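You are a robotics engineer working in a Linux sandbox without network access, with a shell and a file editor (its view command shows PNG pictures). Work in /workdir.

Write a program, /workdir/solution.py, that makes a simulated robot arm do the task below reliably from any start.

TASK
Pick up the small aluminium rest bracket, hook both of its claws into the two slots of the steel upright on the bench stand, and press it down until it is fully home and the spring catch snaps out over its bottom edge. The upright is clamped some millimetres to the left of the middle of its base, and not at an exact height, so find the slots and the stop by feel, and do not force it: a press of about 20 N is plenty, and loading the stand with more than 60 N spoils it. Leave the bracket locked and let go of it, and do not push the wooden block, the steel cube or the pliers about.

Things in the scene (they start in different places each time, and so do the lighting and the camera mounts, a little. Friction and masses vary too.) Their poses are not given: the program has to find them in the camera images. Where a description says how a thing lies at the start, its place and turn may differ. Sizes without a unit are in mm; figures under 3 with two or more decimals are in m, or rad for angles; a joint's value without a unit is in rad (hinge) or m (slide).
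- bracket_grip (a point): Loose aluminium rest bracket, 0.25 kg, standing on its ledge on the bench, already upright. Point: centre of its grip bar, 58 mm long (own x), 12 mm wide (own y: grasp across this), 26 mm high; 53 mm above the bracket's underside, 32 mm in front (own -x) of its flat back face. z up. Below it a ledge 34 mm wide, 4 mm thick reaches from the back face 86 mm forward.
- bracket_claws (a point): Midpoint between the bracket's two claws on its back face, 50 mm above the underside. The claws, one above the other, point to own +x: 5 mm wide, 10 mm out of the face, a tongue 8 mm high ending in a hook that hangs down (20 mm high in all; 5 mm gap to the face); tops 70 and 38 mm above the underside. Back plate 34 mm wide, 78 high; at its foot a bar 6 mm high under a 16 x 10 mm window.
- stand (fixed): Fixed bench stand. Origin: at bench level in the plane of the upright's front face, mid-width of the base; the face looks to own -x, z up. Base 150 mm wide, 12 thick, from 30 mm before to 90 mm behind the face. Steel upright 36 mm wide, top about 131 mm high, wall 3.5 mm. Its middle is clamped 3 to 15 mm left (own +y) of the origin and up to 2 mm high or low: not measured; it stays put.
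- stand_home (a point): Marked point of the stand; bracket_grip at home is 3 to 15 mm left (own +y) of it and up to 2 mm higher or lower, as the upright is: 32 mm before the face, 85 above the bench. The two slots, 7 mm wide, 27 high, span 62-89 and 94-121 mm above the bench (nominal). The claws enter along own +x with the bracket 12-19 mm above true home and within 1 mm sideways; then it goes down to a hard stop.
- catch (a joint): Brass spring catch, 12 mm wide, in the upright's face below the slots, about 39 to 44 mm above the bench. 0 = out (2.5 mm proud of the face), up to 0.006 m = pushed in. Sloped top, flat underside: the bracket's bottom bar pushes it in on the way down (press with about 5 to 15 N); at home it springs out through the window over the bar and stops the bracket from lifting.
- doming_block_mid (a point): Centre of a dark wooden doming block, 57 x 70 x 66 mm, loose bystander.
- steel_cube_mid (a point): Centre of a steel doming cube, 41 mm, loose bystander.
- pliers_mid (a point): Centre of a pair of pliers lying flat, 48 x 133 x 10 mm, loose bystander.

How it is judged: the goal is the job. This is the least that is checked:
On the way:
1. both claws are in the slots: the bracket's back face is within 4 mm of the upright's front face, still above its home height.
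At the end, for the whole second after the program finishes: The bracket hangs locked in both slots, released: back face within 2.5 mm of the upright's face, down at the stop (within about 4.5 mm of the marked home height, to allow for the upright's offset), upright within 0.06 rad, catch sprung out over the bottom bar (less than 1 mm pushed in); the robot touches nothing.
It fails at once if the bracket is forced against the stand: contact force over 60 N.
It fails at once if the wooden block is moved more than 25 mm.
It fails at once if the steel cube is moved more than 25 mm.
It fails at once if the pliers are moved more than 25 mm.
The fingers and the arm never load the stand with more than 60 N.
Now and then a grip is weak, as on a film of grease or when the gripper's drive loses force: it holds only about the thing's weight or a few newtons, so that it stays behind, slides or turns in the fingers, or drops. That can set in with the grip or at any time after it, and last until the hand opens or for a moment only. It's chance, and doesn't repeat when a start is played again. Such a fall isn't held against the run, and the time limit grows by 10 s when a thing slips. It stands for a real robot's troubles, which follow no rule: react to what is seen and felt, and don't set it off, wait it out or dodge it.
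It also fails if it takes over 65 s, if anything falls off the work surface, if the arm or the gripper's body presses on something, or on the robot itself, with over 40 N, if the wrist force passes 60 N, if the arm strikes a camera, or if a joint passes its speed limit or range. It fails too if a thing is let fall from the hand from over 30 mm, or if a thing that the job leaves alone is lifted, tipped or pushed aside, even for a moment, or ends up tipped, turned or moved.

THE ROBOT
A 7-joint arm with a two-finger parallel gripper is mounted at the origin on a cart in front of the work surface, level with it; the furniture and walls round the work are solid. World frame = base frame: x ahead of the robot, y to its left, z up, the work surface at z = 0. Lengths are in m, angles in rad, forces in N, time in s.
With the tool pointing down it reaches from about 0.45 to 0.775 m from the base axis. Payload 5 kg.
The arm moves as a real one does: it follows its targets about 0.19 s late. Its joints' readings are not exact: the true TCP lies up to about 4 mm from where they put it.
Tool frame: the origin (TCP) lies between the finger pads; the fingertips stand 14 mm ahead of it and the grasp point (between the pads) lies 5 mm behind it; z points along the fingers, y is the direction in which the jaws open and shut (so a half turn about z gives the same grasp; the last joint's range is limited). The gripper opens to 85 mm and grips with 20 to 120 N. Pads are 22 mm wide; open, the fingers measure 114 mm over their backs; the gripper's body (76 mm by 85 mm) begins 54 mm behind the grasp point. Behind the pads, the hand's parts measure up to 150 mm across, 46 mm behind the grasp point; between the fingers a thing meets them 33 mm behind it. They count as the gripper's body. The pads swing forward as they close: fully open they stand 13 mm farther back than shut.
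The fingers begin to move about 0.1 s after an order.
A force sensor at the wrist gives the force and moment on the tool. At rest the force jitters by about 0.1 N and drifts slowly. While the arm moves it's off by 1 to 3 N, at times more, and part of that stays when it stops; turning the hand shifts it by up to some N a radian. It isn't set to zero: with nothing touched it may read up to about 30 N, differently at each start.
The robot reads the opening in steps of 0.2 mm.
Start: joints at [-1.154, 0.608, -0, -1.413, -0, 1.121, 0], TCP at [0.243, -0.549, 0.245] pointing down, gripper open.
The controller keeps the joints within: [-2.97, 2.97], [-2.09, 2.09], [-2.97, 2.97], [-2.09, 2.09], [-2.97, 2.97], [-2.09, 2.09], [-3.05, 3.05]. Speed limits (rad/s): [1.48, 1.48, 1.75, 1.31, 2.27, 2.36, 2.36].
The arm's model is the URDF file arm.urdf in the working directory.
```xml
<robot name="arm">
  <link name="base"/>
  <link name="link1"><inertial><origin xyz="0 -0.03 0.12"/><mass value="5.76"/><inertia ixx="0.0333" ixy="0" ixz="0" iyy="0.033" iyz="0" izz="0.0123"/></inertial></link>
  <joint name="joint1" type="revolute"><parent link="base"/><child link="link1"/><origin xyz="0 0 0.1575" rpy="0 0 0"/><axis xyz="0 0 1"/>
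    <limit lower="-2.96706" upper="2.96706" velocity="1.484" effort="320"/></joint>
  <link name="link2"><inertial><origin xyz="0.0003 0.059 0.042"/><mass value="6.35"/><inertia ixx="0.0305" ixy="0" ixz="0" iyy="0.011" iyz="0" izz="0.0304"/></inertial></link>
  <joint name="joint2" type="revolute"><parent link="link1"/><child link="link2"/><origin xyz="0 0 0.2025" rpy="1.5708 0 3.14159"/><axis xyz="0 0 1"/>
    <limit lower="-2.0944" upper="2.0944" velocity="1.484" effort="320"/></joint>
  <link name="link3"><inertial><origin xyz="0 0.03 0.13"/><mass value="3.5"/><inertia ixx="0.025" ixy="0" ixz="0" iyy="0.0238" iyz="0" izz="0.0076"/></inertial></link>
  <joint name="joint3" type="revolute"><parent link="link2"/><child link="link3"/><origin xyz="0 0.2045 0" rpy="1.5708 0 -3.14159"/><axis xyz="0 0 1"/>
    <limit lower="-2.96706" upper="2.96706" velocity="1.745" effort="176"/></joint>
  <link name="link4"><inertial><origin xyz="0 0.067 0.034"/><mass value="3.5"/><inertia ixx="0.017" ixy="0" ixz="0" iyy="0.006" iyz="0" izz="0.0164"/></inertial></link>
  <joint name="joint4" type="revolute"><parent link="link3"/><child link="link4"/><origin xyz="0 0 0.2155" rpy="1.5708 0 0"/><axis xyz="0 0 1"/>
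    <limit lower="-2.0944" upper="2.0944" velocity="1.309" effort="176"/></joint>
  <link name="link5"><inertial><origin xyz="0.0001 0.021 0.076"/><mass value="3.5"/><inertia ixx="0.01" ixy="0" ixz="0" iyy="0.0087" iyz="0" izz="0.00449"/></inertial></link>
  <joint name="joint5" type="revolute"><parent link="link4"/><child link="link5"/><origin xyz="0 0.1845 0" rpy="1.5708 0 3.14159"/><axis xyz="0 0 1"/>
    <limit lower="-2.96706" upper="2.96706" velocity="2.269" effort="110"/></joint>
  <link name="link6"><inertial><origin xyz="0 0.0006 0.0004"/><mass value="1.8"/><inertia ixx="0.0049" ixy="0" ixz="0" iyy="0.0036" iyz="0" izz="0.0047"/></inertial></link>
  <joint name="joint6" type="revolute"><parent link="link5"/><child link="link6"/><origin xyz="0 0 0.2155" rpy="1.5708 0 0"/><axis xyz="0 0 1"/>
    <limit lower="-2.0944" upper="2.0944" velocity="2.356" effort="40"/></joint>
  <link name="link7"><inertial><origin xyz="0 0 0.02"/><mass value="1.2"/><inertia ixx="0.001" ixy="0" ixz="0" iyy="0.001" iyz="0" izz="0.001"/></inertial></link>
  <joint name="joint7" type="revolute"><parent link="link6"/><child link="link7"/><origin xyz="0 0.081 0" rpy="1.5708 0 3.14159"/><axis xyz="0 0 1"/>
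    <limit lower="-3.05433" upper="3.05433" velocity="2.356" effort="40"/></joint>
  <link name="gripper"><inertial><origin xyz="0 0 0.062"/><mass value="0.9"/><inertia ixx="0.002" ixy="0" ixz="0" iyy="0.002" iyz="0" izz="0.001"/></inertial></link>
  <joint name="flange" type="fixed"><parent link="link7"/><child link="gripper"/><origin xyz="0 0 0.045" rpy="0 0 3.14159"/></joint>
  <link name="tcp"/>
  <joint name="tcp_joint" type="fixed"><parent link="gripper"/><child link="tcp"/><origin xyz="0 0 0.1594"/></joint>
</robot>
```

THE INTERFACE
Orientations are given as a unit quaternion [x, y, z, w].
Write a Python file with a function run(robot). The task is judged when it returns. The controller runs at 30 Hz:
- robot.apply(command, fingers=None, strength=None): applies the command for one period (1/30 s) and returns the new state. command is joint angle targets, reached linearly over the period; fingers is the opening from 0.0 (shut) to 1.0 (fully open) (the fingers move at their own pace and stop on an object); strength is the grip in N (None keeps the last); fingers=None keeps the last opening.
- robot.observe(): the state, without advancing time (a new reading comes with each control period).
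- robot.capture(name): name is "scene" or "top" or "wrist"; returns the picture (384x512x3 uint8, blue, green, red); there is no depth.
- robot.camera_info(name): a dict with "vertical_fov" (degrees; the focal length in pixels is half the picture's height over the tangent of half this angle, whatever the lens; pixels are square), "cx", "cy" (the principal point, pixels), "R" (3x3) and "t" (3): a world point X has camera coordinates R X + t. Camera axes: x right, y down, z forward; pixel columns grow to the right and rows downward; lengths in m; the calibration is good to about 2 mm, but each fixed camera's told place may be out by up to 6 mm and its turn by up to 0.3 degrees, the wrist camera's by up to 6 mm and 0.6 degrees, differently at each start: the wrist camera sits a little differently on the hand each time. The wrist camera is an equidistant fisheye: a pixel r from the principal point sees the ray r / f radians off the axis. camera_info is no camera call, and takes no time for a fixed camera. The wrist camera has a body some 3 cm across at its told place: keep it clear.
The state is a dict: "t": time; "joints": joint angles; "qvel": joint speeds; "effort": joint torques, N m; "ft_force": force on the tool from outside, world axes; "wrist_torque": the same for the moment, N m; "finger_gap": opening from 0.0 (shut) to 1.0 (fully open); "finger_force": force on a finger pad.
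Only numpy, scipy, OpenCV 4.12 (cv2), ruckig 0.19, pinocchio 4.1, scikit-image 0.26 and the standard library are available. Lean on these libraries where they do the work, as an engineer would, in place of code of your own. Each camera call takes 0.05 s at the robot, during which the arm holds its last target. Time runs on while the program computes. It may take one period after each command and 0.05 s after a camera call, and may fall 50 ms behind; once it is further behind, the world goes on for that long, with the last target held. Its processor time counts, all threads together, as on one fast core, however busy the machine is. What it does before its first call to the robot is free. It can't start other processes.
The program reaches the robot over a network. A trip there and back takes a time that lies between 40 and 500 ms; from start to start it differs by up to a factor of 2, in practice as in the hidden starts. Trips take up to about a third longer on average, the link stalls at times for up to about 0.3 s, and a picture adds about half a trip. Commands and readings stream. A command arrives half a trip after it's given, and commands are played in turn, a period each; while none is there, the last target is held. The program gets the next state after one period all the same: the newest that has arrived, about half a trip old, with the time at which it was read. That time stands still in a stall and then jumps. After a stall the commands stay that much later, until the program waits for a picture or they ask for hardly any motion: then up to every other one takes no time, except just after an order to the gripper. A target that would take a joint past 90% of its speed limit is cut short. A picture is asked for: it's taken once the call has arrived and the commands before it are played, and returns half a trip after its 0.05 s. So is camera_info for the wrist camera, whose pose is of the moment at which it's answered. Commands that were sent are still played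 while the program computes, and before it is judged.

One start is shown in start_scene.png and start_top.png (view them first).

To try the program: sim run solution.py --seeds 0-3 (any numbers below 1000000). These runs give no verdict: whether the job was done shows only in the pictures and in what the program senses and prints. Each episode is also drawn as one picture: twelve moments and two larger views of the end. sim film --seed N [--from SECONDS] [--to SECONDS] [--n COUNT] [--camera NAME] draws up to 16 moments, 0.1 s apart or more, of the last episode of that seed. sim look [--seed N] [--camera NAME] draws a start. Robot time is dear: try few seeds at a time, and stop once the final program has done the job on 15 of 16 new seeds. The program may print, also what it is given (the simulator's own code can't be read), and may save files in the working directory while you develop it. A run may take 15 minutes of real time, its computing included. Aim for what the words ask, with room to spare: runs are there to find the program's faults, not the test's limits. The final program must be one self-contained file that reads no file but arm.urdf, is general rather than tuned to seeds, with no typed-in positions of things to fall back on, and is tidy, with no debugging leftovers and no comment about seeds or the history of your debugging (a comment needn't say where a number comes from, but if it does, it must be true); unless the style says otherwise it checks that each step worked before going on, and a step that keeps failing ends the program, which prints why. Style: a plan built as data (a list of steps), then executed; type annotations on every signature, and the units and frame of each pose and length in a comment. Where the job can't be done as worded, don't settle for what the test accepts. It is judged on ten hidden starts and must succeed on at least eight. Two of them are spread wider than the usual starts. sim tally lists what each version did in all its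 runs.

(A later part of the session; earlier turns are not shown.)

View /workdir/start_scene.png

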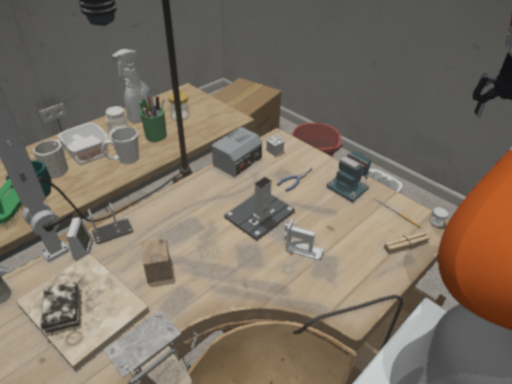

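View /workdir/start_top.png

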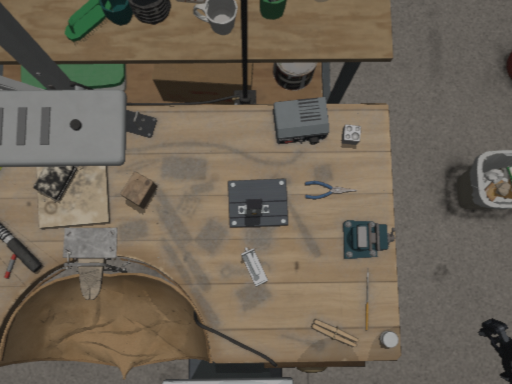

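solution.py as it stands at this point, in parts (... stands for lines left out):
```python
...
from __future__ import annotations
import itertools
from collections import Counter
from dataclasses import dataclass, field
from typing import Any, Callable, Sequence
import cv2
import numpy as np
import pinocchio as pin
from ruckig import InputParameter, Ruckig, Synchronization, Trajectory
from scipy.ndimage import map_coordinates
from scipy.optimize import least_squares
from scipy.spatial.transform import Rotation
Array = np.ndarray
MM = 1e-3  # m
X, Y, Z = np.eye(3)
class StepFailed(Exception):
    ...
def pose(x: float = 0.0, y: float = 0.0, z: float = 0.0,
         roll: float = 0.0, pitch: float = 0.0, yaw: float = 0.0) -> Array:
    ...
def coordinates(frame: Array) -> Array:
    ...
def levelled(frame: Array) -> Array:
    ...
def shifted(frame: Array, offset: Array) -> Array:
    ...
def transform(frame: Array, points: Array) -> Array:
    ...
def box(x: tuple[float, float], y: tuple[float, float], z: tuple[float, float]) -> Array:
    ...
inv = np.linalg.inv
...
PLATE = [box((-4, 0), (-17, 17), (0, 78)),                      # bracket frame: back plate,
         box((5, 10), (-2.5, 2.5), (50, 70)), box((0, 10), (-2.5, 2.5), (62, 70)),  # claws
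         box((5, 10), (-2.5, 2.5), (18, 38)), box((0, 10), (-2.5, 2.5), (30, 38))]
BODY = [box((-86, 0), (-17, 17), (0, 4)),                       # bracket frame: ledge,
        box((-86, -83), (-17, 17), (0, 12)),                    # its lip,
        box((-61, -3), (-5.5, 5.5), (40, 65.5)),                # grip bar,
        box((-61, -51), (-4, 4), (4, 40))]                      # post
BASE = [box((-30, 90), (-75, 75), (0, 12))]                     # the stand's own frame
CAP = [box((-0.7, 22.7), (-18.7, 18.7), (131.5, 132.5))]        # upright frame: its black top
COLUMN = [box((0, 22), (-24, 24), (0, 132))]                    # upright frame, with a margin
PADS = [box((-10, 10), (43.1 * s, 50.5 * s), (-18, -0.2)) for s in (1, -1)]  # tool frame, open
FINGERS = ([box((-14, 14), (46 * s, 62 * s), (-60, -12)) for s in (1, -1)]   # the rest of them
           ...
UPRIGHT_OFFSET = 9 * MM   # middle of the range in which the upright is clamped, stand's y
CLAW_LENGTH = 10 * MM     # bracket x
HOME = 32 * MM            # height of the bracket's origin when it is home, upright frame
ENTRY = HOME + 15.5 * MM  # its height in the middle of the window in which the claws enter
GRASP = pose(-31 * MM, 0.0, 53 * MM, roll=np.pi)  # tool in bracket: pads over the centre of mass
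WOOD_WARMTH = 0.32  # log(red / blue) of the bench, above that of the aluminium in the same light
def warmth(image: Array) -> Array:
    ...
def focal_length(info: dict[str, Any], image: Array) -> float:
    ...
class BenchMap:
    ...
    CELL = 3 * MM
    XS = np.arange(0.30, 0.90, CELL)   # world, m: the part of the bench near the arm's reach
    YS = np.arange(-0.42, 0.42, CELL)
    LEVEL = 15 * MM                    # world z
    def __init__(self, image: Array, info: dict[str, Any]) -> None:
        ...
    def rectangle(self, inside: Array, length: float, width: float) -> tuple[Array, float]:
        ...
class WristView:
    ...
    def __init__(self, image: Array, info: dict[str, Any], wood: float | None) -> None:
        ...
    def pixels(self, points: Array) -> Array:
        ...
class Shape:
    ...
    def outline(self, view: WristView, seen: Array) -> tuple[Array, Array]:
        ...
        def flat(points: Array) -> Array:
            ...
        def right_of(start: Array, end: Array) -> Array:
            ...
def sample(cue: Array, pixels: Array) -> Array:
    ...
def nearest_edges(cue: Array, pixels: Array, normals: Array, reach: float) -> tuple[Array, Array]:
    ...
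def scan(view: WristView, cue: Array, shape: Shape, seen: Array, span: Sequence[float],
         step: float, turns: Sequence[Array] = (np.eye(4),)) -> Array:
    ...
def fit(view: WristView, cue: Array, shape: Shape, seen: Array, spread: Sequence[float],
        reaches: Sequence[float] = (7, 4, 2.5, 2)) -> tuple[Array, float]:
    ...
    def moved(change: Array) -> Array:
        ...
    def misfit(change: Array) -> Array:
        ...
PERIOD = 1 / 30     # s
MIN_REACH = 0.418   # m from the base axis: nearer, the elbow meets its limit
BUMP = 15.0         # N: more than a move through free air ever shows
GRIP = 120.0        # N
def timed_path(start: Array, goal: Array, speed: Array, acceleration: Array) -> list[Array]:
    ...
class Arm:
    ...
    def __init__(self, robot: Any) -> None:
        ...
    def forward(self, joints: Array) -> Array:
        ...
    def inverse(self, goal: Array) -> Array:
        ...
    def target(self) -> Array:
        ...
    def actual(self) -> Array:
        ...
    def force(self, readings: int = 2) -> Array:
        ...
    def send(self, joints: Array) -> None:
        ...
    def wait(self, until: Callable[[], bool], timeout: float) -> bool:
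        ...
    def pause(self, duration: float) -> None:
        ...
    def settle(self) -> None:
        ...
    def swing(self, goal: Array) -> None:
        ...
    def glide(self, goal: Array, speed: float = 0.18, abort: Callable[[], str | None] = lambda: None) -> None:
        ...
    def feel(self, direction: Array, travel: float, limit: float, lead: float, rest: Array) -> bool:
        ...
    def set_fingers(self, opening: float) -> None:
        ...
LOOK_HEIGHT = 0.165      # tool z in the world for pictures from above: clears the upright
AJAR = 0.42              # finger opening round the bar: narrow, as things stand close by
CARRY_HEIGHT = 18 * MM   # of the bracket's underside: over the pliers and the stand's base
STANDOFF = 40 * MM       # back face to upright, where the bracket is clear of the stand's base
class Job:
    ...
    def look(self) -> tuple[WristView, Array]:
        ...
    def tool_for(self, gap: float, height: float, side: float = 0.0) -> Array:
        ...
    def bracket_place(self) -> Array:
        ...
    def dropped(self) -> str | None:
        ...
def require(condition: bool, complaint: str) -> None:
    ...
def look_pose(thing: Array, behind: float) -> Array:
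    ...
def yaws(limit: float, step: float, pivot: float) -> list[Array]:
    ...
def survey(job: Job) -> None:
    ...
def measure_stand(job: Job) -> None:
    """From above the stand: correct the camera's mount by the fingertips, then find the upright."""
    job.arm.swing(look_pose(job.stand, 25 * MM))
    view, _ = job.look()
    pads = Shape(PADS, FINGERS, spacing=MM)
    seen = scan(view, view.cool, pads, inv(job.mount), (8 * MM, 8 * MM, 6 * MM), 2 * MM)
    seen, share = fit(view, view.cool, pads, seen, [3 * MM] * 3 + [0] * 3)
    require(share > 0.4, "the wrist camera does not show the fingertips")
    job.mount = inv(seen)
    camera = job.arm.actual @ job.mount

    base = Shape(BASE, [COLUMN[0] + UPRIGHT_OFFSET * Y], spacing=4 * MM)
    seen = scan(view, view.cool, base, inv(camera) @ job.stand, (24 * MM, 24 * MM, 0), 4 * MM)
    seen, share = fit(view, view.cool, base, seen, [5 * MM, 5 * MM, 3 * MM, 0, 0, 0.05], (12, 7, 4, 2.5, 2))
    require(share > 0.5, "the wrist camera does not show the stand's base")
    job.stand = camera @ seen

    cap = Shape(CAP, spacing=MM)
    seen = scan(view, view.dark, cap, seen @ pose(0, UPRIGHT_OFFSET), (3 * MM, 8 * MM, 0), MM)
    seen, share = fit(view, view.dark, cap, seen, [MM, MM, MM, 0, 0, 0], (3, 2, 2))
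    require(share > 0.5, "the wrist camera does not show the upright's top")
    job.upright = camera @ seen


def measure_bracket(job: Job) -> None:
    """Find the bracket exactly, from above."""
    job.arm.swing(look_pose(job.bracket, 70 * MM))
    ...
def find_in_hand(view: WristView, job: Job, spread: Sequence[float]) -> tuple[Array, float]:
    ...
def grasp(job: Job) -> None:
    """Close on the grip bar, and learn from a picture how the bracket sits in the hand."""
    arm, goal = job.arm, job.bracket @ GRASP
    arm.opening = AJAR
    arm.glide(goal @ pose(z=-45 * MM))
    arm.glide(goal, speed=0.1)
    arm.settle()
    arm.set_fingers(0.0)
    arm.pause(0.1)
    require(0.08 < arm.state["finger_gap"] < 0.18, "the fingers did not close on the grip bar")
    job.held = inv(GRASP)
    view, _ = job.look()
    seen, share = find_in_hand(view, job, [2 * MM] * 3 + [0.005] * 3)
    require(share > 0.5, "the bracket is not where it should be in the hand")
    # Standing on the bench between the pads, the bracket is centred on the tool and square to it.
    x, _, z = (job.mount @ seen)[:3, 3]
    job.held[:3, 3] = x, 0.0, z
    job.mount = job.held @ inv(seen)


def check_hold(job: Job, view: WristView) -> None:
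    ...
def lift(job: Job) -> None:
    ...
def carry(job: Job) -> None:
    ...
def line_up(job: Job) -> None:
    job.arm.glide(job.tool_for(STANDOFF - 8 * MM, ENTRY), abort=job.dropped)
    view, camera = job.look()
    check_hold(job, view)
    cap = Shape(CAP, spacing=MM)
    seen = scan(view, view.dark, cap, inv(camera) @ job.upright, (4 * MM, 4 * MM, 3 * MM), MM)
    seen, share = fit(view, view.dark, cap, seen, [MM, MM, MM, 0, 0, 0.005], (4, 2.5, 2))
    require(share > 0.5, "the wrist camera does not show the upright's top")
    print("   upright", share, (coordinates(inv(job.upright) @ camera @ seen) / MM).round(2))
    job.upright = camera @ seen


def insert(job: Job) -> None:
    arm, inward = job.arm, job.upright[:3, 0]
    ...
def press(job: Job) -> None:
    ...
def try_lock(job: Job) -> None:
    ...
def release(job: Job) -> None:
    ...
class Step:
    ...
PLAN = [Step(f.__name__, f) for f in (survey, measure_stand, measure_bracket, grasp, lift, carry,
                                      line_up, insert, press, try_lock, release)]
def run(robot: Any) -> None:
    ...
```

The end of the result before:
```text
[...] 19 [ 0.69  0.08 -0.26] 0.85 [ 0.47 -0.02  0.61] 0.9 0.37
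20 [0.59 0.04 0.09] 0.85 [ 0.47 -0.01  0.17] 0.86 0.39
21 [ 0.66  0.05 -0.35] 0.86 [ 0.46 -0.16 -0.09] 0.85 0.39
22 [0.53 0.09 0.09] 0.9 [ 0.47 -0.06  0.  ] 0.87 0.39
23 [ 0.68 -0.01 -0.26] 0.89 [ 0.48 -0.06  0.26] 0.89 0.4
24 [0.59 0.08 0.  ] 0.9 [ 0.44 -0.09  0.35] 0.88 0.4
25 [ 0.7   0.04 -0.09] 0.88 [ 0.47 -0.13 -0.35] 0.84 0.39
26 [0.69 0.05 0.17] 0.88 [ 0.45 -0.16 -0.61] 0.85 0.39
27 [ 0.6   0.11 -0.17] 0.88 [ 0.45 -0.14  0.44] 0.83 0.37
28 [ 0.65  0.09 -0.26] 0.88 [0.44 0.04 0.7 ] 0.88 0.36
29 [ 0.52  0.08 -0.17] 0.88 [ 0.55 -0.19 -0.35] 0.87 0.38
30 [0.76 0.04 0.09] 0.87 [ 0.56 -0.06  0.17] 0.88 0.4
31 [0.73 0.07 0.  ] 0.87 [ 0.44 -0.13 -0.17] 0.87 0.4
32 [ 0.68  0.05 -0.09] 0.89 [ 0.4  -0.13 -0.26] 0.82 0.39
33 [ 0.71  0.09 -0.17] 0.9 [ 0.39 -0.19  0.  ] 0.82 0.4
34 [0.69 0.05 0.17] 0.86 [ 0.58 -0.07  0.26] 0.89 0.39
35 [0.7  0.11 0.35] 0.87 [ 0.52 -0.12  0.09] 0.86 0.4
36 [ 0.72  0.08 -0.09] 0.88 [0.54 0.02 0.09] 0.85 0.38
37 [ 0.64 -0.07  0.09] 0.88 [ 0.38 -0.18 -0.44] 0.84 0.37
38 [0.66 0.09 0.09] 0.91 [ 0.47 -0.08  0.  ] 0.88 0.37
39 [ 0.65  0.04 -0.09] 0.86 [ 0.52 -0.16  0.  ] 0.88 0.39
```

```bash
cd /workdir; cat > dev/show.py <<'EOF'
import sys,pickle,glob; sys.path.insert(0,'.')
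from solution import *
import matplotlib
EOF
cat > dev/show.py <<'EOF'
import sys,pickle,glob; sys.path.insert(0,'.')
from solution import *
def load(k):
    return pickle.load(open(sorted(glob.glob('dev/logs/*.pkl'))[int(k)],'rb'))
def overlay(d,i,k=1.5):
    lens=dict(d['marks'])['wrist']; im=d['pics'][i][1]; v=WristView(im,lens,None)
    out=cv2.resize((255*(im/255)**.8).astype(np.uint8),None,fx=k,fy=k,interpolation=cv2.INTER_CUBIC); y=20
    for j,sh,a,b,share,w in d['fits']:
        if j==i:
            p,n=Shape(*sh).outline(v,b)
            for u in v.pixels(transform(b,p)): cv2.circle(out,tuple(int(round(x)) for x in (u+.5)*k-.5),1,(0,255,0),-1)
            cv2.putText(out,f'{share:.2f}',(5,y),0,.6,(0,255,255),2); y+=20
    cv2.putText(out,f"{i} t={d['pics'][i][2]['t']:.1f}",(100,20),0,.6,(0,255,255),2)
    return out
def sheet(ims,n=3):
    while len(ims)%n: ims.append(ims[0]*0)
    cv2.imwrite('m.png',np.vstack([np.hstack(ims[i:i+n]) for i in range(0,len(ims),n)]))
class R:
    def observe(s): return dict(joints=np.zeros(7),ft_force=np.zeros(3))
def trace(d,a,b,every=2):
    arm=Arm(R()); U=inv(d['job']['upright']); H=d['job']['held']; st=dict((i,n) for n,i in d['steps']); 
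    for i,(c,f,s) in enumerate(d['log']):
        if not a<=s['t']<=b: continue
        if i in st: print('---',st[i])
        if i%every==0: print(f"{s['t']:.2f}",((U@arm.forward(c)@H)[:3,3]*1e3).round(2),((U@arm.forward(s['joints'])@H)[:3,3]*1e3).round(2),(U[:3,:3]@(s['ft_force']-d['job']['rest'])).round(1),round(s['finger_gap'],3),round(s['finger_force']))
if __name__=='__main__':
    np.set_printoptions(suppress=True,linewidth=150)
    d=load(sys.argv[1])
    if len(sys.argv)>2: trace(d,*map(float,sys.argv[2:4]),*map(int,sys.argv[4:]))
    else: sheet([overlay(d,i,1.3) for i,p in enumerate(d['pics']) if p[0]=='wrist'])
EOF
sim run dev/rec.py --seeds 9; python3 dev/show.py -1
```

View /workdir/m.png

```text
seed 9: ran (25.59 s, 0.42 s of it while the program computed)
  peaks (forces smoothed over 0.04 s; joint_speed as a share of its limit): {'wrist_N': 11.67, 'joint_speed': 0.7}
  printed:
      0.0 s  survey
      0.0 s  measure_stand
      2.8 s  measure_bracket
      4.5 s  grasp
      8.4 s  lift
       hold 0.93 [0.18 0.   0.03] -0.002
      9.8 s  carry
       hold 0.93 [ 0.03  0.   -0.12] -0.0017
     11.6 s  line_up
       hold 0.94 [ 0.06 -0.   -0.31] -0.0026
       upright 0.9754098360655737 [ 0.14 -1.43  2.5   0.   -0.    1.63]
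     12.8 s  insert
       touch True [-9.770e+00  1.000e-02  4.725e+01]
       touch True [-9.57  1.41 47.23]
       touch True [-9.79 -1.38 47.23]
       touch True [-9.73  2.82 47.23]
       touch True [-9.79 -2.78 47.24]
    failed: the claws found no slots
    fits [0.76, 1.0, 0.99, 0.94, 0.91, 0.93, 0.93, 0.94, 0.98]
    /workdir/dev/logs/1799221981.44.pkl
seed 9 drawn, picture: /workdir/pics/film_3_9.png
1 run
```

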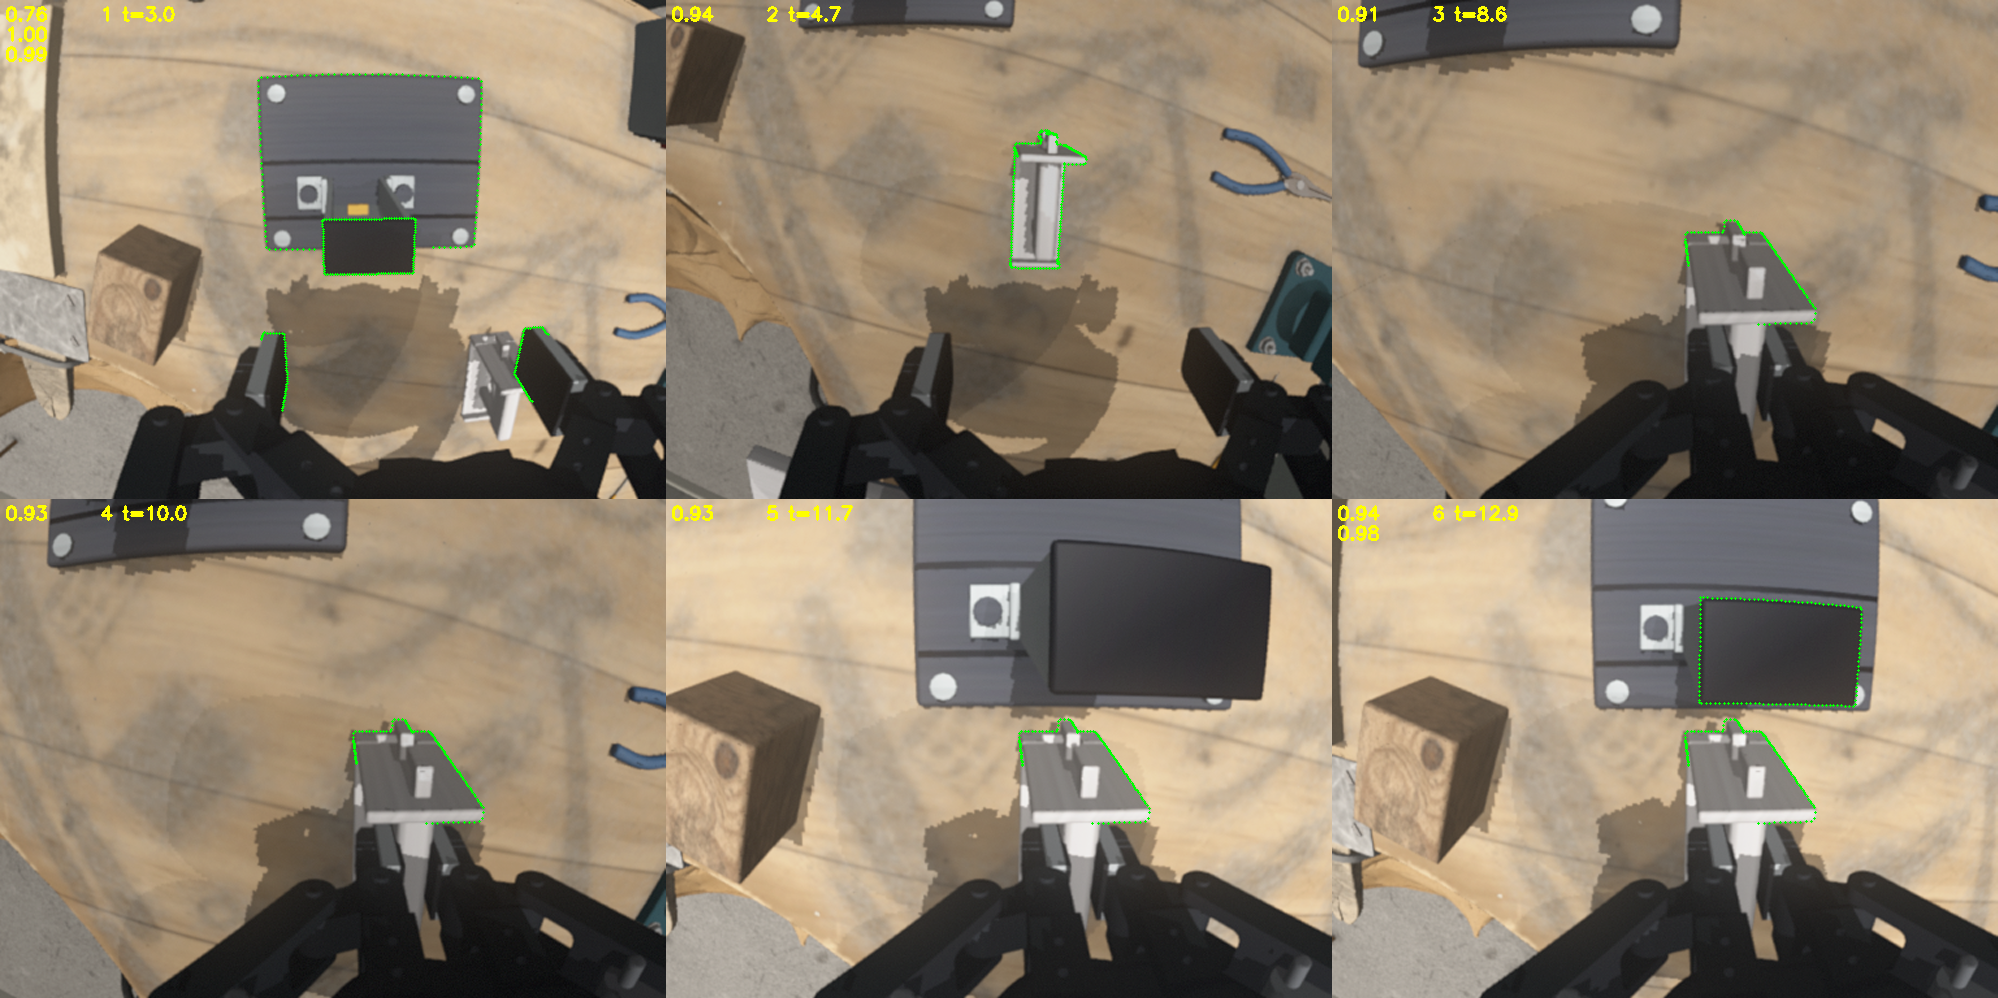

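```bash
cd /workdir; cat > dev/t5.py <<'EOF'
from show import *
np.set_printoptions(suppress=True,linewidth=150,precision=2)
d=load(sys.argv[1]); arm=Arm(R())
for k,v in d['job'].items():
    if k!='rest': print(k,coordinates(v)*1e3)
lens=dict(d['marks'])['wrist']; told=inv(pin.SE3(lens['R'],lens['t']).homogeneous@arm.forward(d['log'][0][2]['joints']))
print('told',coordinates(told)*1e3); m0=inv(d['fits'][0][3]); print('fingers',coordinates(m0)*1e3)
for j,sh,a,b,share,w in d['fits'][1:]:
    T=arm.forward(d['pics'][j][2]['joints']); print(j,coordinates(T@m0@b)*1e3,coordinates(T@d['job']['mount']@b)*1e3,T[2,3]*1e3)
EOF
PYTHONPATH=dev python3 dev/t5.py -1; python3 dev/show.py -1 5 9.5 3;  python3 dev/show.py -1 13 16.5 2
```

```text
5.03 [-123.78 -110.24   85.41] [-134.98 -110.96  111.17] [-0.2 -0.4  3.9] 0.677 0
5.12 [-116.59 -109.82   69.09] [-131.74 -110.82  103.98] [-0.3 -0.   3.6] 0.516 0
5.22 [-110.69 -109.48   55.69] [-126.52 -110.54   92.3 ] [ 0.6 -0.   3.6] 0.421 0
5.33 [-107.56 -109.3    48.57] [-120.21 -110.17   78.  ] [ 0.7 -0.7  2.8] 0.421 0
5.43 [-106.88 -109.26   47.04] [-113.9  -109.73   63.35] [1.  0.1 1.8] 0.421 0
5.53 [-106.88 -109.26   46.87] [-109.99 -109.42   54.05] [0.3 0.  2.6] 0.421 0
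5.62 [-106.88 -109.26   44.6 ] [-108.16 -109.29   49.79] [0.1 0.2 3. ] 0.421 0
5.73 [-106.88 -109.26   38.44] [-107.29 -109.26   47.61] [ 0.5 -0.5  3.2] 0.421 0
5.83 [-106.88 -109.26   29.12] [-106.97 -109.28   45.57] [ 0.3 -0.3  3.4] 0.421 0
5.92 [-106.88 -109.26   19.12] [-106.81 -109.3    40.97] [-0.   0.2  3.8] 0.421 0
6.03 [-106.88 -109.26    9.96] [-106.77 -109.31   32.85] [0.8 0.3 3.6] 0.421 0
6.12 [-106.88 -109.26    4.13] [-106.82 -109.28   24.48] [ 0.4 -0.3  3.2] 0.421 0
6.22 [-106.88 -109.26    2.14] [-106.79 -109.29   15.6 ] [0.6 0.2 2.9] 0.421 0
6.33 [-106.88 -109.26    2.03] [-106.91 -109.25    8.05] [-0.1  0.   2.3] 0.421 0
6.42 [-106.88 -109.26    2.03] [-106.96 -109.23    4.5 ] [0.3 0.2 2.8] 0.421 0
6.53 [-106.88 -109.26    2.03] [-106.93 -109.24    2.8 ] [0.6 0.3 2.9] 0.421 0
6.62 [-106.88 -109.26    2.03] [-106.9  -109.26    2.31] [0.1 0.4 3. ] 0.421 0
6.72 [-106.88 -109.26    2.03] [-106.89 -109.26    2.13] [0.2 0.2 2.9] 0.421 0
6.83 [-106.88 -109.26    2.03] [-106.88 -109.26    2.06] [0.3 0.1 3. ] 0.421 0
6.93 [-106.88 -109.26    2.03] [-106.88 -109.26    2.04] [0.4 0.1 3.1] 0.379 0
7.03 [-106.88 -109.26    2.03] [-106.88 -109.26    2.04] [0.4 0.1 2.7] 0.22 0
7.12 [-106.88 -109.26    2.03] [-106.81 -109.35    2.26] [-1.7  0.2 12. ] 0.115 117
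7.22 [-106.88 -109.26    2.03] [-106.81 -109.34    2.26] [-1.8 -0.2 13.7] 0.115 118
7.33 [-106.88 -109.26    2.03] [-106.81 -109.34    2.26] [-2.  -0.1 13.5] 0.115 118
7.42 [-106.88 -109.26    2.03] [-106.81 -109.34    2.26] [-1.8 -0.3 13.8] 0.115 118
7.53 [-106.88 -109.26    2.03] [-106.81 -109.34    2.26] [-1.9  0.  13.6] 0.115 118
7.62 [-106.88 -109.26    2.03] [-106.81 -109.33    2.26] [-1.8  0.1 13.8] 0.115 118
7.72 [-106.88 -109.26    2.03] [-106.81 -109.34    2.26] [-1.8 -0.2 13.7] 0.115 118
7.83 [-106.88 -109.26    2.03] [-106.81 -109.34    2.26] [-1.9  0.1 13.6] 0.115 118
7.93 [-106.88 -109.26    2.03] [-106.81 -109.33    2.25] [-1.9 -0.1 13.7] 0.115 118
8.03 [-106.88 -109.26    2.03] [-106.81 -109.34    2.26] [-2.1 -0.2 13.9] 0.115 118
8.12 [-106.88 -109.26    2.03] [-106.81 -109.34    2.26] [-2.  -0.2 13.5] 0.115 118
8.23 [-106.88 -109.26    2.03] [-106.81 -109.34    2.26] [-2.  -0.1 13.7] 0.115 118
8.32 [-106.88 -109.26    2.03] [-106.81 -109.34    2.26] [-2.3 -0.1 13.7] 0.115 118
--- lift
8.57 [-106.88 -109.26    2.53] [-106.81 -109.34    2.26] [-2.1  0.  13.7] 0.115 118
8.68 [-106.88 -109.26    2.53] [-106.82 -109.33    2.26] [-1.8 -0.2 12.5] 0.115 117
8.78 [-106.88 -109.26    2.53] [-106.87 -109.27    2.34] [0.5 0.2 3.2] 0.115 117
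8.88 [-106.88 -109.26    2.53] [-106.94 -109.23    2.39] [ 0.6  0.4 -0.1] 0.115 117
8.98 [-106.88 -109.26    3.49] [-106.98 -109.23    2.41] [ 0.6  0.  -0.5] 0.115 117
9.07 [-106.88 -109.26    9.03] [-106.99 -109.22    2.46] [ 0.4  0.2 -0.4] 0.115 117
9.18 [-106.88 -109.26   16.29] [-107.05 -109.2     3.48] [ 0.3  0.2 -0.7] 0.115 117
9.28 [-106.88 -109.26   19.83] [-107.07 -109.2     6.87] [ 0.1 -0.  -0.8] 0.115 117
9.38 [-106.88 -109.26   20.03] [-106.97 -109.23   12.94] [0.  0.2 0.2] 0.115 117
9.47 [-106.88 -109.26   20.03] [-106.89 -109.26   16.91] [ 0.3 -0.3  0.5] 0.115 117
13.06 [-31.39   1.42  45.1 ] [-32.25   1.49  44.88] [ 0.1 -0.3 -0.1] 0.115 117
13.12 [-29.74   1.3   45.31] [-32.25   1.49  44.88] [-0.1 -0.4 -0. ] 0.115 117
13.18 [-27.05   1.09  45.65] [-32.11   1.48  44.9 ] [-0.  -0.4 -0. ] 0.115 117
13.26 [-23.61   0.84  46.09] [-31.55   1.44  44.97] [-0.3 -0.7 -0.3] 0.115 117
13.32 [-19.97   0.56  46.55] [-30.33   1.35  45.13] [-0.5 -0.2 -0. ] 0.115 117
13.38 [-16.69   0.32  46.97] [-28.6    1.21  45.35] [-0.7 -0.1 -0.3] 0.115 117
13.45 [-14.3    0.14  47.27] [-25.93   1.01  45.69] [-0.1  0.2 -0.4] 0.115 117
13.53 [-12.97   0.04  47.44] [-22.43   0.75  46.13] [ 0.3  0.2 -0.1] 0.115 117
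13.59 [-12.53   0.    47.5 ] [-19.35   0.52  46.52] [ 0.3  0.2 -0.6] 0.115 117
13.62 [-12.5   0.   47.5] [-17.97   0.41  46.69] [ 0.5  0.3 -0.1] 0.115 117
13.72 [-12.5   0.   47.5] [-14.89   0.18  47.08] [ 0.6 -0.3 -0.4] 0.115 117
13.79 [-12.5   0.   47.5] [-13.78   0.1   47.22] [ 0.3 -0.2 -0.3] 0.115 117
13.86 [-12.5   0.   47.5] [-13.19   0.05  47.29] [ 0.  -0.2 -0.1] 0.115 117
13.92 [-12.5   0.   47.5] [-12.93   0.04  47.33] [ 0.3 -0.6 -0.3] 0.115 117
13.99 [-12.5   0.   47.5] [-12.75   0.03  47.35] [ 0.3 -0.1 -0.2] 0.115 117
14.05 [-12.5   0.   47.5] [-12.69   0.02  47.36] [ 0.1 -0.2 -0.3] 0.115 117
14.12 [-12.5   0.   47.5] [-12.65   0.01  47.37] [ 0.1 -0.2 -0.4] 0.115 117
14.19 [-12.5   0.   47.5] [-12.63   0.01  47.37] [ 0.2 -0.  -0.4] 0.115 117
14.26 [-12.17   0.    47.5 ] [-12.63   0.01  47.37] [ 0.1 -0.2 -0.5] 0.115 117
14.32 [-11.83   0.    47.5 ] [-12.62   0.01  47.38] [ 0.1 -0.1 -0.3] 0.115 117
14.39 [-11.59   0.    47.5 ] [-12.55   0.01  47.38] [ 0.2 -0.1 -0.6] 0.115 117
14.46 [-11.46   0.    47.5 ] [-12.38   0.01  47.38] [ 0.1 -0.4 -0.2] 0.115 117
14.53 [-11.27   0.    47.5 ] [-12.13   0.01  47.37] [ 0.2 -0.4 -0.3] 0.115 117
14.58 [-11.    0.   47.5] [-11.94   0.01  47.37] [ 0.1 -0.3 -0.1] 0.115 117
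14.65 [-10.8   0.   47.5] [-11.74   0.01  47.37] [ 0.1 -0.4 -0.2] 0.115 117
14.72 [-10.6   0.   47.5] [-11.54   0.01  47.37] [ 0.  -0.4 -0. ] 0.115 117
14.79 [-10.39   0.    47.5 ] [-11.3    0.01  47.37] [ 0.2 -0.2 -0.2] 0.115 117
14.86 [-10.18   0.    47.5 ] [-11.09   0.01  47.38] [-0.3 -0.1  0.1] 0.115 117
14.92 [-9.97  0.   47.5 ] [-10.91   0.01  47.37] [ 0.1  0.1 -0. ] 0.115 117
14.98 [-9.77  0.   47.5 ] [-10.7    0.01  47.37] [ 0.1  0.  -0.1] 0.115 117
15.06 [-9.55  0.   47.5 ] [-10.46   0.01  47.37] [ 0.2  0.4 -0. ] 0.115 117
15.12 [-9.37  0.   47.5 ] [-10.28   0.01  47.37] [-0.   0.1  0. ] 0.115 117
15.19 [-9.14  0.   47.5 ] [-10.05   0.01  47.37] [0.2 0.  0. ] 0.115 117
15.26 [-8.95  0.   47.5 ] [-9.93  0.01 47.35] [-1.7 -0.   0.5] 0.115 117
15.32 [-8.87  0.   47.5 ] [-9.86  0.02 47.3 ] [-3.   0.   0.5] 0.115 117
15.39 [-8.78  0.   47.5 ] [-9.79  0.02 47.26] [-4.4  0.   1. ] 0.115 117
15.45 [-9.74  0.01 47.5 ] [-9.74  0.02 47.22] [-5.1  0.2  1.1] 0.115 117
15.52 [-10.02   0.14  47.5 ] [-9.7   0.02 47.19] [-6.1  0.1  1.4] 0.115 117
15.57 [-10.83   0.55  47.5 ] [-9.74  0.01 47.19] [-4.3 -0.   0.8] 0.115 117
15.66 [-11.78   1.04  47.5 ] [-9.9   0.03 47.24] [-1.4 -0.1 -0.3] 0.115 117
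15.72 [-12.39   1.34  47.5 ] [-10.03   0.12  47.32] [ 0.4 -0.2  0.1] 0.115 117
15.78 [-12.5   1.4  47.5] [-10.5    0.38  47.37] [0.2 0.2 0.1] 0.115 117
15.86 [-12.5   1.4  47.5] [-11.3    0.76  47.37] [0.3 0.1 0.1] 0.115 117
15.93 [-12.5   1.4  47.5] [-11.9    1.06  47.37] [ 0.3  0.2 -0.1] 0.115 117
15.99 [-12.5   1.4  47.5] [-12.25   1.24  47.38] [ 0.3  0.1 -0.1] 0.115 117
16.06 [-12.5   1.4  47.5] [-12.44   1.33  47.38] [-0. -0.  0.] 0.115 117
16.11 [-12.5   1.4  47.5] [-12.51   1.36  47.38] [ 0.2  0.1 -0.3] 0.115 117
16.19 [-12.5   1.4  47.5] [-12.57   1.39  47.38] [ 0.3  0.  -0. ] 0.115 117
16.26 [-12.5   1.4  47.5] [-12.59   1.4   47.38] [ 0.1 -0.  -0.2] 0.115 117
16.32 [-12.17   1.4   47.5 ] [-12.61   1.4   47.37] [ 0.1  0.1 -0.1] 0.115 117
16.39 [-11.83   1.4   47.5 ] [-12.61   1.41  47.38] [ 0.1 -0.  -0.1] 0.115 117
16.45 [-11.59   1.4   47.5 ] [-12.59   1.41  47.37] [ 0.2  0.3 -0.2] 0.115 117
Traceback (most recent call last):
  File "/workdir/dev/t5.py", line 1, in <module>
    from show import *
  File "/workdir/dev/show.py", line 2, in <module>
    from solution import *
  File "/workdir/solution.py", line 19, in <module>
    import cv2
ModuleNotFoundError: No module named 'cv2'
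```

```bash
cd /workdir; python3 dev/t5.py -1
```

```text
mount [  81.93  -23.73 -128.23 -318.32   -5.32 1569.42]
stand [638.59  56.83  -6.07  -0.    -0.   190.68]
upright [636.33  66.44  -3.07   0.    -0.   192.31]
bracket [552.95 -61.09  -0.89   0.    -0.   232.78]
held [   30.33     0.      53.16 -3141.59     0.      -0.  ]
told [  80.23  -22.02 -128.99 -322.74    0.71 1570.36]
fingers [  82.75  -25.43 -127.86 -322.74    0.7  1570.37]
1 [638.58  56.97  -6.08  -0.02  -0.01 190.93] [639.09  57.1   -6.14   5.94  -4.51 191.85] 165.00449019028875
1 [635.91  67.94  -5.58  -0.02  -0.01 190.93] [636.4   68.07  -5.57   5.94  -4.51 191.85] 165.00449019028875
2 [552.89 -61.12  -0.89   0.    -0.01 232.85] [553.35 -60.94  -0.76   6.16  -4.24 233.77] 165.0032373914435
3 [552.23 -60.66  -0.81  -6.11   4.32 231.82] [552.39 -61.3   -0.81  -0.08  -0.08 232.77] 52.338387666042294
4 [552.22 -60.54  16.88  -5.95   2.57 231.85] [552.37 -61.18  16.88   0.08  -1.84 232.79] 70.00912522876501
5 [596.43  60.85  12.21  -6.01   2.96 189.75] [596.56  60.21  12.21   0.03  -1.45 190.69] 65.48425653961512
6 [604.31  62.38  41.48  -6.01   2.08 189.75] [604.44  61.74  41.48   0.02  -2.32 190.68] 94.9527928892463
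6 [636.08  66.75  -3.12  -6.03   4.44 191.37] [636.34  66.44  -2.98  -0.     0.03 192.31] 94.9527928892463
```

```bash
cd /workdir; python3 - <<'EOF'
s=open('solution.py').read()
s=s.replace("""    job.upright = camera @ seen


def insert""","""    job.upright = camera @ seen
    print("   capz", (job.upright[2, 3] - job.bracket[2, 3]) / MM)
    job.upright[2, 3] = job.bracket[2, 3]


def insert""")
s=s.replace("""    job.mount = job.held @ inv(seen)
""","""    job.mount = job.held @ inv(seen)
    job.bracket = arm.actual @ job.held
""")
open('solution.py','w').write(s)
EOF
sim run dev/rec.py --seeds 9; python3 dev/show.py -1 17 31 3
```

```text
seed 9: ran (33.9 s, 0.46 s of it while the program computed)
  peaks (forces smoothed over 0.04 s; joint_speed as a share of its limit): {'wrist_N': 21.48, 'joint_speed': 0.7}
  printed:
      0.0 s  survey
      0.0 s  measure_stand
      2.8 s  measure_bracket
      4.5 s  grasp
      8.4 s  lift
       hold 0.93 [0.18 0.   0.09] -0.0023
      9.8 s  carry
       hold 0.93 [ 0.02  0.   -0.18] -0.0017
     11.5 s  line_up
       hold 0.94 [ 0.04  0.   -0.36] -0.0025
       upright 0.8852459016393442 [ 0.38 -1.16  2.38  0.    0.   -0.52]
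       capz -2.027818179746711
     12.8 s  insert
       touch True [-9.910e+00  1.000e-02  4.724e+01]
       touch True [-0.09  1.41 47.23]
     20.6 s  press
       stop True [-0.27  1.38 33.14]
     25.9 s  try_lock
       pull True [-0.39  1.44 34.73]
     28.9 s  release
    fits [0.76, 1.0, 0.99, 0.94, 0.92, 0.93, 0.93, 0.94, 0.89]
    /workdir/dev/logs/1799222055.26.pkl
seed 9 drawn, picture: /workdir/pics/film_4_9.png
1 run
17.08 [-9.57  1.4  47.5 ] [-10.48   1.41  47.37] [-0.1 -0.2  0.2] 0.115 117
17.18 [-9.44  1.4  47.5 ] [-10.17   1.41  47.37] [-0.1 -0.2 -0.1] 0.115 117
17.27 [-8.95  1.4  47.5 ] [-9.91  1.41 47.37] [-0.3 -0.1  0. ] 0.115 117
17.38 [-8.77  1.4  47.5 ] [-9.69  1.41 47.37] [-0.1 -0.1  0. ] 0.115 117
17.47 [-8.46  1.4  47.5 ] [-9.42  1.41 47.37] [ 0.1 -0.2  0.3] 0.115 117
17.57 [-8.13  1.4  47.5 ] [-9.06  1.41 47.37] [-0.2 -0.3  0.2] 0.115 117
17.68 [-7.81  1.4  47.5 ] [-8.72  1.41 47.38] [-0.  -0.2  0.4] 0.115 117
17.77 [-7.49  1.4  47.5 ] [-8.43  1.41 47.37] [-0.2 -0.3  0.7] 0.115 117
17.88 [-7.17  1.4  47.5 ] [-8.07  1.41 47.37] [-0.1  0.1  0.4] 0.115 117
17.98 [-6.88  1.4  47.5 ] [-7.76  1.41 47.37] [-0.2  0.4  0.5] 0.115 117
18.08 [-6.52  1.4  47.5 ] [-7.43  1.41 47.38] [-0.2 -0.1  0.5] 0.115 117
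18.18 [-6.21  1.4  47.5 ] [-7.12  1.41 47.37] [0.  0.2 0.5] 0.115 117
18.28 [-5.92  1.4  47.5 ] [-6.8   1.41 47.37] [-0.1  0.2  0.4] 0.115 117
18.38 [-5.61  1.4  47.5 ] [-6.49  1.41 47.37] [-0.3  0.2  0.5] 0.115 117
18.48 [-5.27  1.4  47.5 ] [-6.18  1.41 47.37] [-0.   0.1  0.1] 0.115 117
18.57 [-4.96  1.4  47.5 ] [-5.89  1.41 47.37] [-0.   0.1  0.2] 0.115 117
18.68 [-4.64  1.4  47.5 ] [-5.55  1.41 47.37] [-0.1 -0.  -0.2] 0.115 117
18.77 [-4.35  1.4  47.5 ] [-5.29  1.41 47.37] [-0.2  0.1 -0.1] 0.115 117
18.88 [-4.04  1.4  47.5 ] [-4.94  1.41 47.38] [-0.   0.3  0.1] 0.115 117
18.98 [-3.71  1.4  47.5 ] [-4.65  1.41 47.37] [-0.2  0.2  0.3] 0.115 117
19.08 [-3.43  1.4  47.5 ] [-4.31  1.41 47.37] [-0.2 -0.1  0.4] 0.115 117
19.18 [-3.11  1.4  47.5 ] [-3.99  1.41 47.37] [-0.1 -0.3  0.4] 0.115 117
19.27 [-2.77  1.4  47.5 ] [-3.71  1.41 47.37] [ 0.1 -0.   0.1] 0.115 117
19.38 [-2.46  1.4  47.5 ] [-3.37  1.41 47.37] [ 0.2 -0.2 -0. ] 0.115 117
19.48 [-2.15  1.4  47.5 ] [-3.08  1.41 47.37] [0.2 0.  0.2] 0.115 117
19.57 [-1.83  1.4  47.5 ] [-2.77  1.41 47.37] [-0.1 -0.2  0. ] 0.115 117
19.68 [-1.55  1.4  47.5 ] [-2.44  1.41 47.37] [ 0.  -0.1  0. ] 0.115 117
19.78 [-1.24  1.4  47.5 ] [-2.13  1.41 47.37] [0.3 0.1 0.4] 0.115 117
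19.88 [-0.93  1.4  47.5 ] [-1.81  1.41 47.37] [-0.2 -0.2  0. ] 0.115 117
19.98 [-0.6  1.4 47.5] [-1.53  1.41 47.37] [-0.1  0.3  0.1] 0.115 117
20.07 [-0.28  1.4  47.5 ] [-1.22  1.41 47.37] [-0.   0.   0.2] 0.115 117
20.18 [ 0.03  1.4  47.5 ] [-0.88  1.41 47.37] [ 0.2  0.1 -0.1] 0.115 117
20.28 [ 0.34  1.4  47.5 ] [-0.57  1.41 47.37] [ 0.   0.1 -0.2] 0.115 117
20.38 [ 0.63  1.4  47.5 ] [-0.27  1.41 47.37] [-1.   0.2  0.3] 0.115 117
20.48 [ 0.83  1.4  47.5 ] [-0.18  1.41 47.3 ] [-3.4  0.   0.7] 0.115 117
20.58 [-0.05  1.4  47.5 ] [-0.09  1.41 47.23] [-5.4  0.1  1.3] 0.115 117
--- press
20.68 [-0.05  1.4  47.15] [-0.03  1.41 47.18] [-6.4  0.1  1.6] 0.115 117
20.77 [-0.05  1.4  46.8 ] [-0.13  1.39 47.16] [-3.2 -0.2 -0.2] 0.115 117
20.86 [-0.05  1.4  46.45] [-0.19  1.38 47.1 ] [-2.1  0.   0.8] 0.115 117
20.86 [-0.05  1.4  46.42] [-0.19  1.38 47.1 ] [-2.1  0.   0.8] 0.115 117
21.08 [-0.05  1.4  46.19] [-0.24  1.41 46.55] [-0.9 -0.1  0.3] 0.115 117
21.18 [-0.05  1.4  45.84] [-0.24  1.41 46.38] [-0.8 -0.1  0. ] 0.115 117
21.28 [-0.05  1.4  45.58] [-0.24  1.41 46.16] [-0.9  0.2  0.3] 0.115 117
21.38 [-0.05  1.4  45.29] [-0.25  1.41 45.86] [-1.1 -0.1  0. ] 0.115 117
21.48 [-0.05  1.4  44.99] [-0.24  1.41 45.58] [-0.6  0.1  0.2] 0.115 117
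21.57 [-0.05  1.4  44.71] [-0.25  1.41 45.32] [-0.7  0.2 -0. ] 0.115 117
21.68 [-0.05  1.4  44.41] [-0.24  1.41 45.03] [-1.   0.2  0.2] 0.115 117
21.78 [-0.05  1.4  44.13] [-0.25  1.4  44.72] [-1.   0.2  0.4] 0.115 117
21.88 [-0.05  1.4  43.86] [-0.26  1.41 44.47] [-1.3  0.3  0.8] 0.115 117
21.98 [-0.05  1.4  43.58] [-0.31  1.41 44.16] [-2.2  0.3  1.9] 0.115 118
22.08 [-0.05  1.4  43.32] [-0.36  1.41 43.89] [-2.8  0.3  2.6] 0.115 118
22.18 [-0.05  1.4  43.05] [-0.39  1.4  43.61] [-2.9  0.3  3. ] 0.115 118
22.27 [-0.05  1.4  42.75] [-0.41  1.4  43.35] [-3.4  0.3  3.3] 0.115 118
22.38 [-0.05  1.4  42.48] [-0.4   1.4  43.06] [-3.6  0.2  3. ] 0.115 118
22.48 [-0.05  1.4  42.2 ] [-0.41  1.4  42.8 ] [-3.   0.3  3.1] 0.115 118
22.58 [-0.05  1.4  41.95] [-0.42  1.41 42.51] [-2.9 -0.2  3.3] 0.115 118
22.68 [-0.05  1.4  41.67] [-0.42  1.41 42.23] [-3.3 -0.   3.3] 0.115 118
22.77 [-0.05  1.4  41.38] [-0.43  1.4  41.98] [-3.3  0.1  3.5] 0.115 118
22.88 [-0.05  1.4  41.11] [-0.43  1.41 41.71] [-3.5 -0.2  3.7] 0.115 118
22.98 [-0.05  1.4  40.85] [-0.43  1.4  41.41] [-3.5  0.2  3.5] 0.115 118
23.08 [-0.05  1.4  40.58] [-0.44  1.4  41.14] [-3.5  0.1  3.8] 0.115 118
23.18 [-0.05  1.4  40.33] [-0.38  1.4  40.93] [-3.7  0.   6.2] 0.115 118
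23.28 [-0.05  1.4  40.15] [-0.28  1.39 40.75] [-3.6  0.1  7.4] 0.115 118
23.38 [-0.05  1.4  39.85] [-0.57  1.41 40.24] [-3.7  0.3  0.5] 0.115 117
23.48 [-0.05  1.4  39.5 ] [-0.59  1.41 40.01] [-3.7  0.5  0.8] 0.115 117
23.57 [-0.05  1.4  39.19] [-0.58  1.41 39.78] [-3.6  0.2  0.7] 0.115 117
23.68 [-0.05  1.4  38.89] [-0.58  1.41 39.42] [-3.5  0.2  0.8] 0.115 117
23.77 [-0.05  1.4  38.58] [-0.58  1.41 39.13] [-3.5  0.1  0.6] 0.115 117
23.88 [-0.05  1.4  38.24] [-0.59  1.41 38.82] [-3.9 -0.1  0.9] 0.115 117
23.98 [-0.05  1.4  37.94] [-0.59  1.42 38.49] [-3.9 -0.3  0.7] 0.115 117
24.07 [-0.05  1.4  37.62] [-0.58  1.41 38.2 ] [-3.9 -0.6  0.7] 0.115 117
24.18 [-0.05  1.4  37.3 ] [-0.58  1.41 37.86] [-3.8 -0.2  0.5] 0.115 117
24.27 [-0.05  1.4  37.01] [-0.59  1.42 37.56] [-3.6  0.1  1. ] 0.115 117
24.38 [-0.05  1.4  36.67] [-0.59  1.42 37.23] [-3.6 -0.4  0.9] 0.115 117
24.48 [-0.05  1.4  36.37] [-0.58  1.41 36.92] [-3.6 -0.2  0.8] 0.115 117
24.57 [-0.05  1.4  36.04] [-0.59  1.41 36.62] [-3.7 -0.3  0.5] 0.115 117
24.68 [-0.05  1.4  35.76] [-0.58  1.42 36.29] [-3.7 -0.   1.2] 0.115 117
24.78 [-0.05  1.4  35.41] [-0.58  1.41 35.98] [-3.3 -0.1  1.1] 0.115 117
24.88 [-0.05  1.4  35.18] [-0.58  1.42 35.66] [-3.8 -0.   0.9] 0.115 117
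24.98 [-0.05  1.4  34.83] [-0.58  1.42 35.34] [-3.9  0.   1. ] 0.115 117
25.08 [-0.05  1.4  34.49] [-0.59  1.41 35.06] [-4.   0.3  0.7] 0.115 117
25.18 [-0.05  1.4  34.21] [-0.65  1.41 34.68] [-1.2  0.2 -6.3] 0.115 117
25.27 [-0.05  1.4  33.86] [-0.35  1.42 34.46] [-0.7 -0.1 -1.6] 0.115 118
25.38 [-0.05  1.4  33.62] [-0.28  1.4  34.22] [-1.   0.3  0.4] 0.115 118
25.48 [-0.05  1.4  33.34] [-0.28  1.4  33.92] [-0.8 -0.   0.5] 0.115 118
25.58 [-0.05  1.4  33.11] [-0.28  1.4  33.63] [-1.2 -0.2  0.4] 0.115 118
25.68 [-0.05  1.4  32.79] [-0.28  1.39 33.41] [-2.7  0.1  5.7] 0.115 119
25.77 [-0.05  1.4  32.67] [-0.28  1.39 33.32] [-5.1 -0.1 11.1] 0.115 120
25.88 [-0.05  1.4  32.54] [-0.27  1.39 33.19] [-7.6  0.  17.9] 0.115 121
--- try_lock
25.98 [-0.05  1.4  33.27] [-0.27  1.38 33.12] [-8.7  0.3 21.2] 0.115 121
26.07 [-0.05  1.4  33.52] [-0.27  1.38 33.09] [-9.4  0.2 22.5] 0.115 122
26.07 [-0.05  1.4  33.61] [-0.27  1.38 33.09] [-9.4  0.2 22.5] 0.115 122
26.27 [-0.05  1.4  33.69] [-0.31  1.39 33.34] [-4.7  0.1  8.1] 0.115 119
26.38 [-0.05  1.4  33.9 ] [-0.31  1.39 33.41] [-3.7 -0.   5.2] 0.115 119
26.48 [-0.05  1.4  33.97] [-0.31  1.4  33.48] [-2.2  0.   2.3] 0.115 118
26.58 [-0.05  1.4  34.06] [-0.31  1.39 33.59] [-1.3  0.1 -0.2] 0.115 118
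26.68 [-0.05  1.4  34.19] [-0.31  1.4  33.71] [-1.2 -0.3 -0. ] 0.115 118
26.78 [-0.05  1.4  34.29] [-0.31  1.4  33.81] [-1.6 -0.1 -0.1] 0.115 118
26.88 [-0.05  1.4  34.41] [-0.31  1.4  33.92] [-1.3  0.1 -0.1] 0.115 118
26.98 [-0.05  1.4  34.52] [-0.31  1.41 34.02] [-1.7  0.2 -0. ] 0.115 118
27.08 [-0.05  1.4  34.63] [-0.31  1.4  34.14] [-1.5  0.1  0.3] 0.115 118
27.18 [-0.05  1.4  34.74] [-0.31  1.4  34.25] [-1.4 -0.1 -0.1] 0.115 118
27.28 [-0.05  1.4  34.83] [-0.31  1.4  34.35] [-1.4  0.1 -0.8] 0.115 118
27.38 [-0.05  1.4  34.92] [-0.32  1.41 34.43] [-1.2  0.2 -1.4] 0.115 118
27.48 [-0.05  1.4  35.  ] [-0.33  1.42 34.51] [-0.7  0.3 -2.7] 0.115 118
27.57 [-0.05  1.4  35.07] [-0.34  1.42 34.57] [-0.3  0.2 -3.6] 0.115 117
27.68 [-0.05  1.4  35.13] [-0.35  1.42 34.62] [ 0.3  0.1 -5.1] 0.115 117
27.77 [-0.05  1.4  35.17] [-0.36  1.42 34.66] [ 0.7  0.1 -6.2] 0.115 117
27.88 [-0.05  1.4  35.2 ] [-0.38  1.43 34.69] [ 0.7  0.2 -7.2] 0.115 117
27.98 [-0.05  1.4  35.23] [-0.39  1.43 34.71] [ 0.8  0.1 -7.8] 0.115 117
28.07 [-0.05  1.4  34.66] [-0.4   1.44 34.73] [ 0.8 -0.2 -8.5] 0.115 117
28.18 [-0.05  1.4  34.41] [-0.39  1.44 34.74] [ 0.9  0.  -8.5] 0.115 117
28.28 [-0.05  1.4  34.16] [-0.34  1.43 34.57] [-0.3  0.1 -3.2] 0.115 118
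28.38 [-0.05  1.4  33.96] [-0.3   1.42 34.38] [-0.5  0.1 -0.6] 0.115 118
28.48 [-0.05  1.4  33.77] [-0.28  1.4  34.18] [-1.3  0.2  0.5] 0.115 118
28.58 [-0.05  1.4  33.54] [-0.28  1.4  33.95] [-1.   0.1  0.1] 0.115 119
28.68 [-0.05  1.4  33.32] [-0.28  1.39 33.74] [-1.2  0.   0.2] 0.115 118
28.77 [-0.05  1.4  33.11] [-0.28  1.4  33.54] [-1.3  0.   0.3] 0.115 118
28.88 [-0.05  1.4  32.95] [-0.28  1.4  33.41] [-3.1  0.   6. ] 0.115 119
--- release
28.98 [-0.05  1.4  33.43] [-0.28  1.39 33.32] [-4.7  0.5 10.6] 0.115 120
29.08 [-0.05  1.4  33.43] [-0.28  1.39 33.3 ] [-5.   0.3 10.4] 0.115 120
29.18 [-0.05  1.4  33.43] [-0.31  1.39 33.36] [-4.2  0.2  7.5] 0.115 120
29.28 [-0.05  1.4  33.43] [-0.31  1.4  33.38] [-3.7  0.3  6.2] 0.115 119
29.38 [-0.05  1.4  33.43] [-0.31  1.4  33.39] [-3.6  0.2  6.2] 0.115 119
29.48 [-0.05  1.4  33.43] [-0.31  1.4  33.4 ] [-3.6 -0.1  5.9] 0.115 119
29.57 [-0.05  1.4  33.43] [-0.31  1.39 33.4 ] [-3.5  0.3  5.9] 0.115 119
29.68 [-0.05  1.4  33.43] [-0.31  1.4  33.4 ] [-3.5  0.1  6. ] 0.115 119
29.78 [-0.05  1.4  33.43] [-0.31  1.4  33.4 ] [-3.4  0.2  5.9] 0.115 119
29.87 [-0.05  1.4  33.43] [-0.31  1.4  33.4 ] [-3.8  0.1  6. ] 0.115 119
29.98 [-0.05  1.4  33.43] [-0.31  1.4  33.4 ] [-3.6  0.2  5.9] 0.115 119
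30.07 [-0.05  1.4  33.43] [-0.31  1.4  33.39] [-3.4  0.2  5.9] 0.115 119
30.18 [-0.05  1.4  33.43] [-0.31  1.39 33.4 ] [-3.3  0.2  5.9] 0.115 119
30.28 [-0.05  1.4  33.43] [-0.3  1.4 33.4] [-3.2  0.3  5.9] 0.115 119
30.38 [-0.05  1.4  33.43] [-0.11  1.4  33.39] [0.1 0.  3.1] 0.228 0
30.48 [-0.05  1.4  33.43] [-0.05  1.4  33.43] [-0.4  0.2  3. ] 0.409 0
30.57 [-0.05  1.4  34.39] [-0.05  1.4  33.43] [-0.3  0.2  3.1] 0.421 0
30.68 [-0.05  1.4  40.7 ] [-0.06  1.4  33.44] [-0.1  0.1  3.2] 0.421 0
30.78 [-0.05  1.4  53.1 ] [-0.1   1.4  34.13] [-0.   0.2  2.7] 0.421 0
30.88 [-0.05  1.4  66.65] [-0.18  1.42 38.  ] [-0.2 -0.   2.5] 0.421 0
30.98 [-0.05  1.4  75.77] [-0.14  1.41 46.71] [0.6 0.5 2.3] 0.421 0
```

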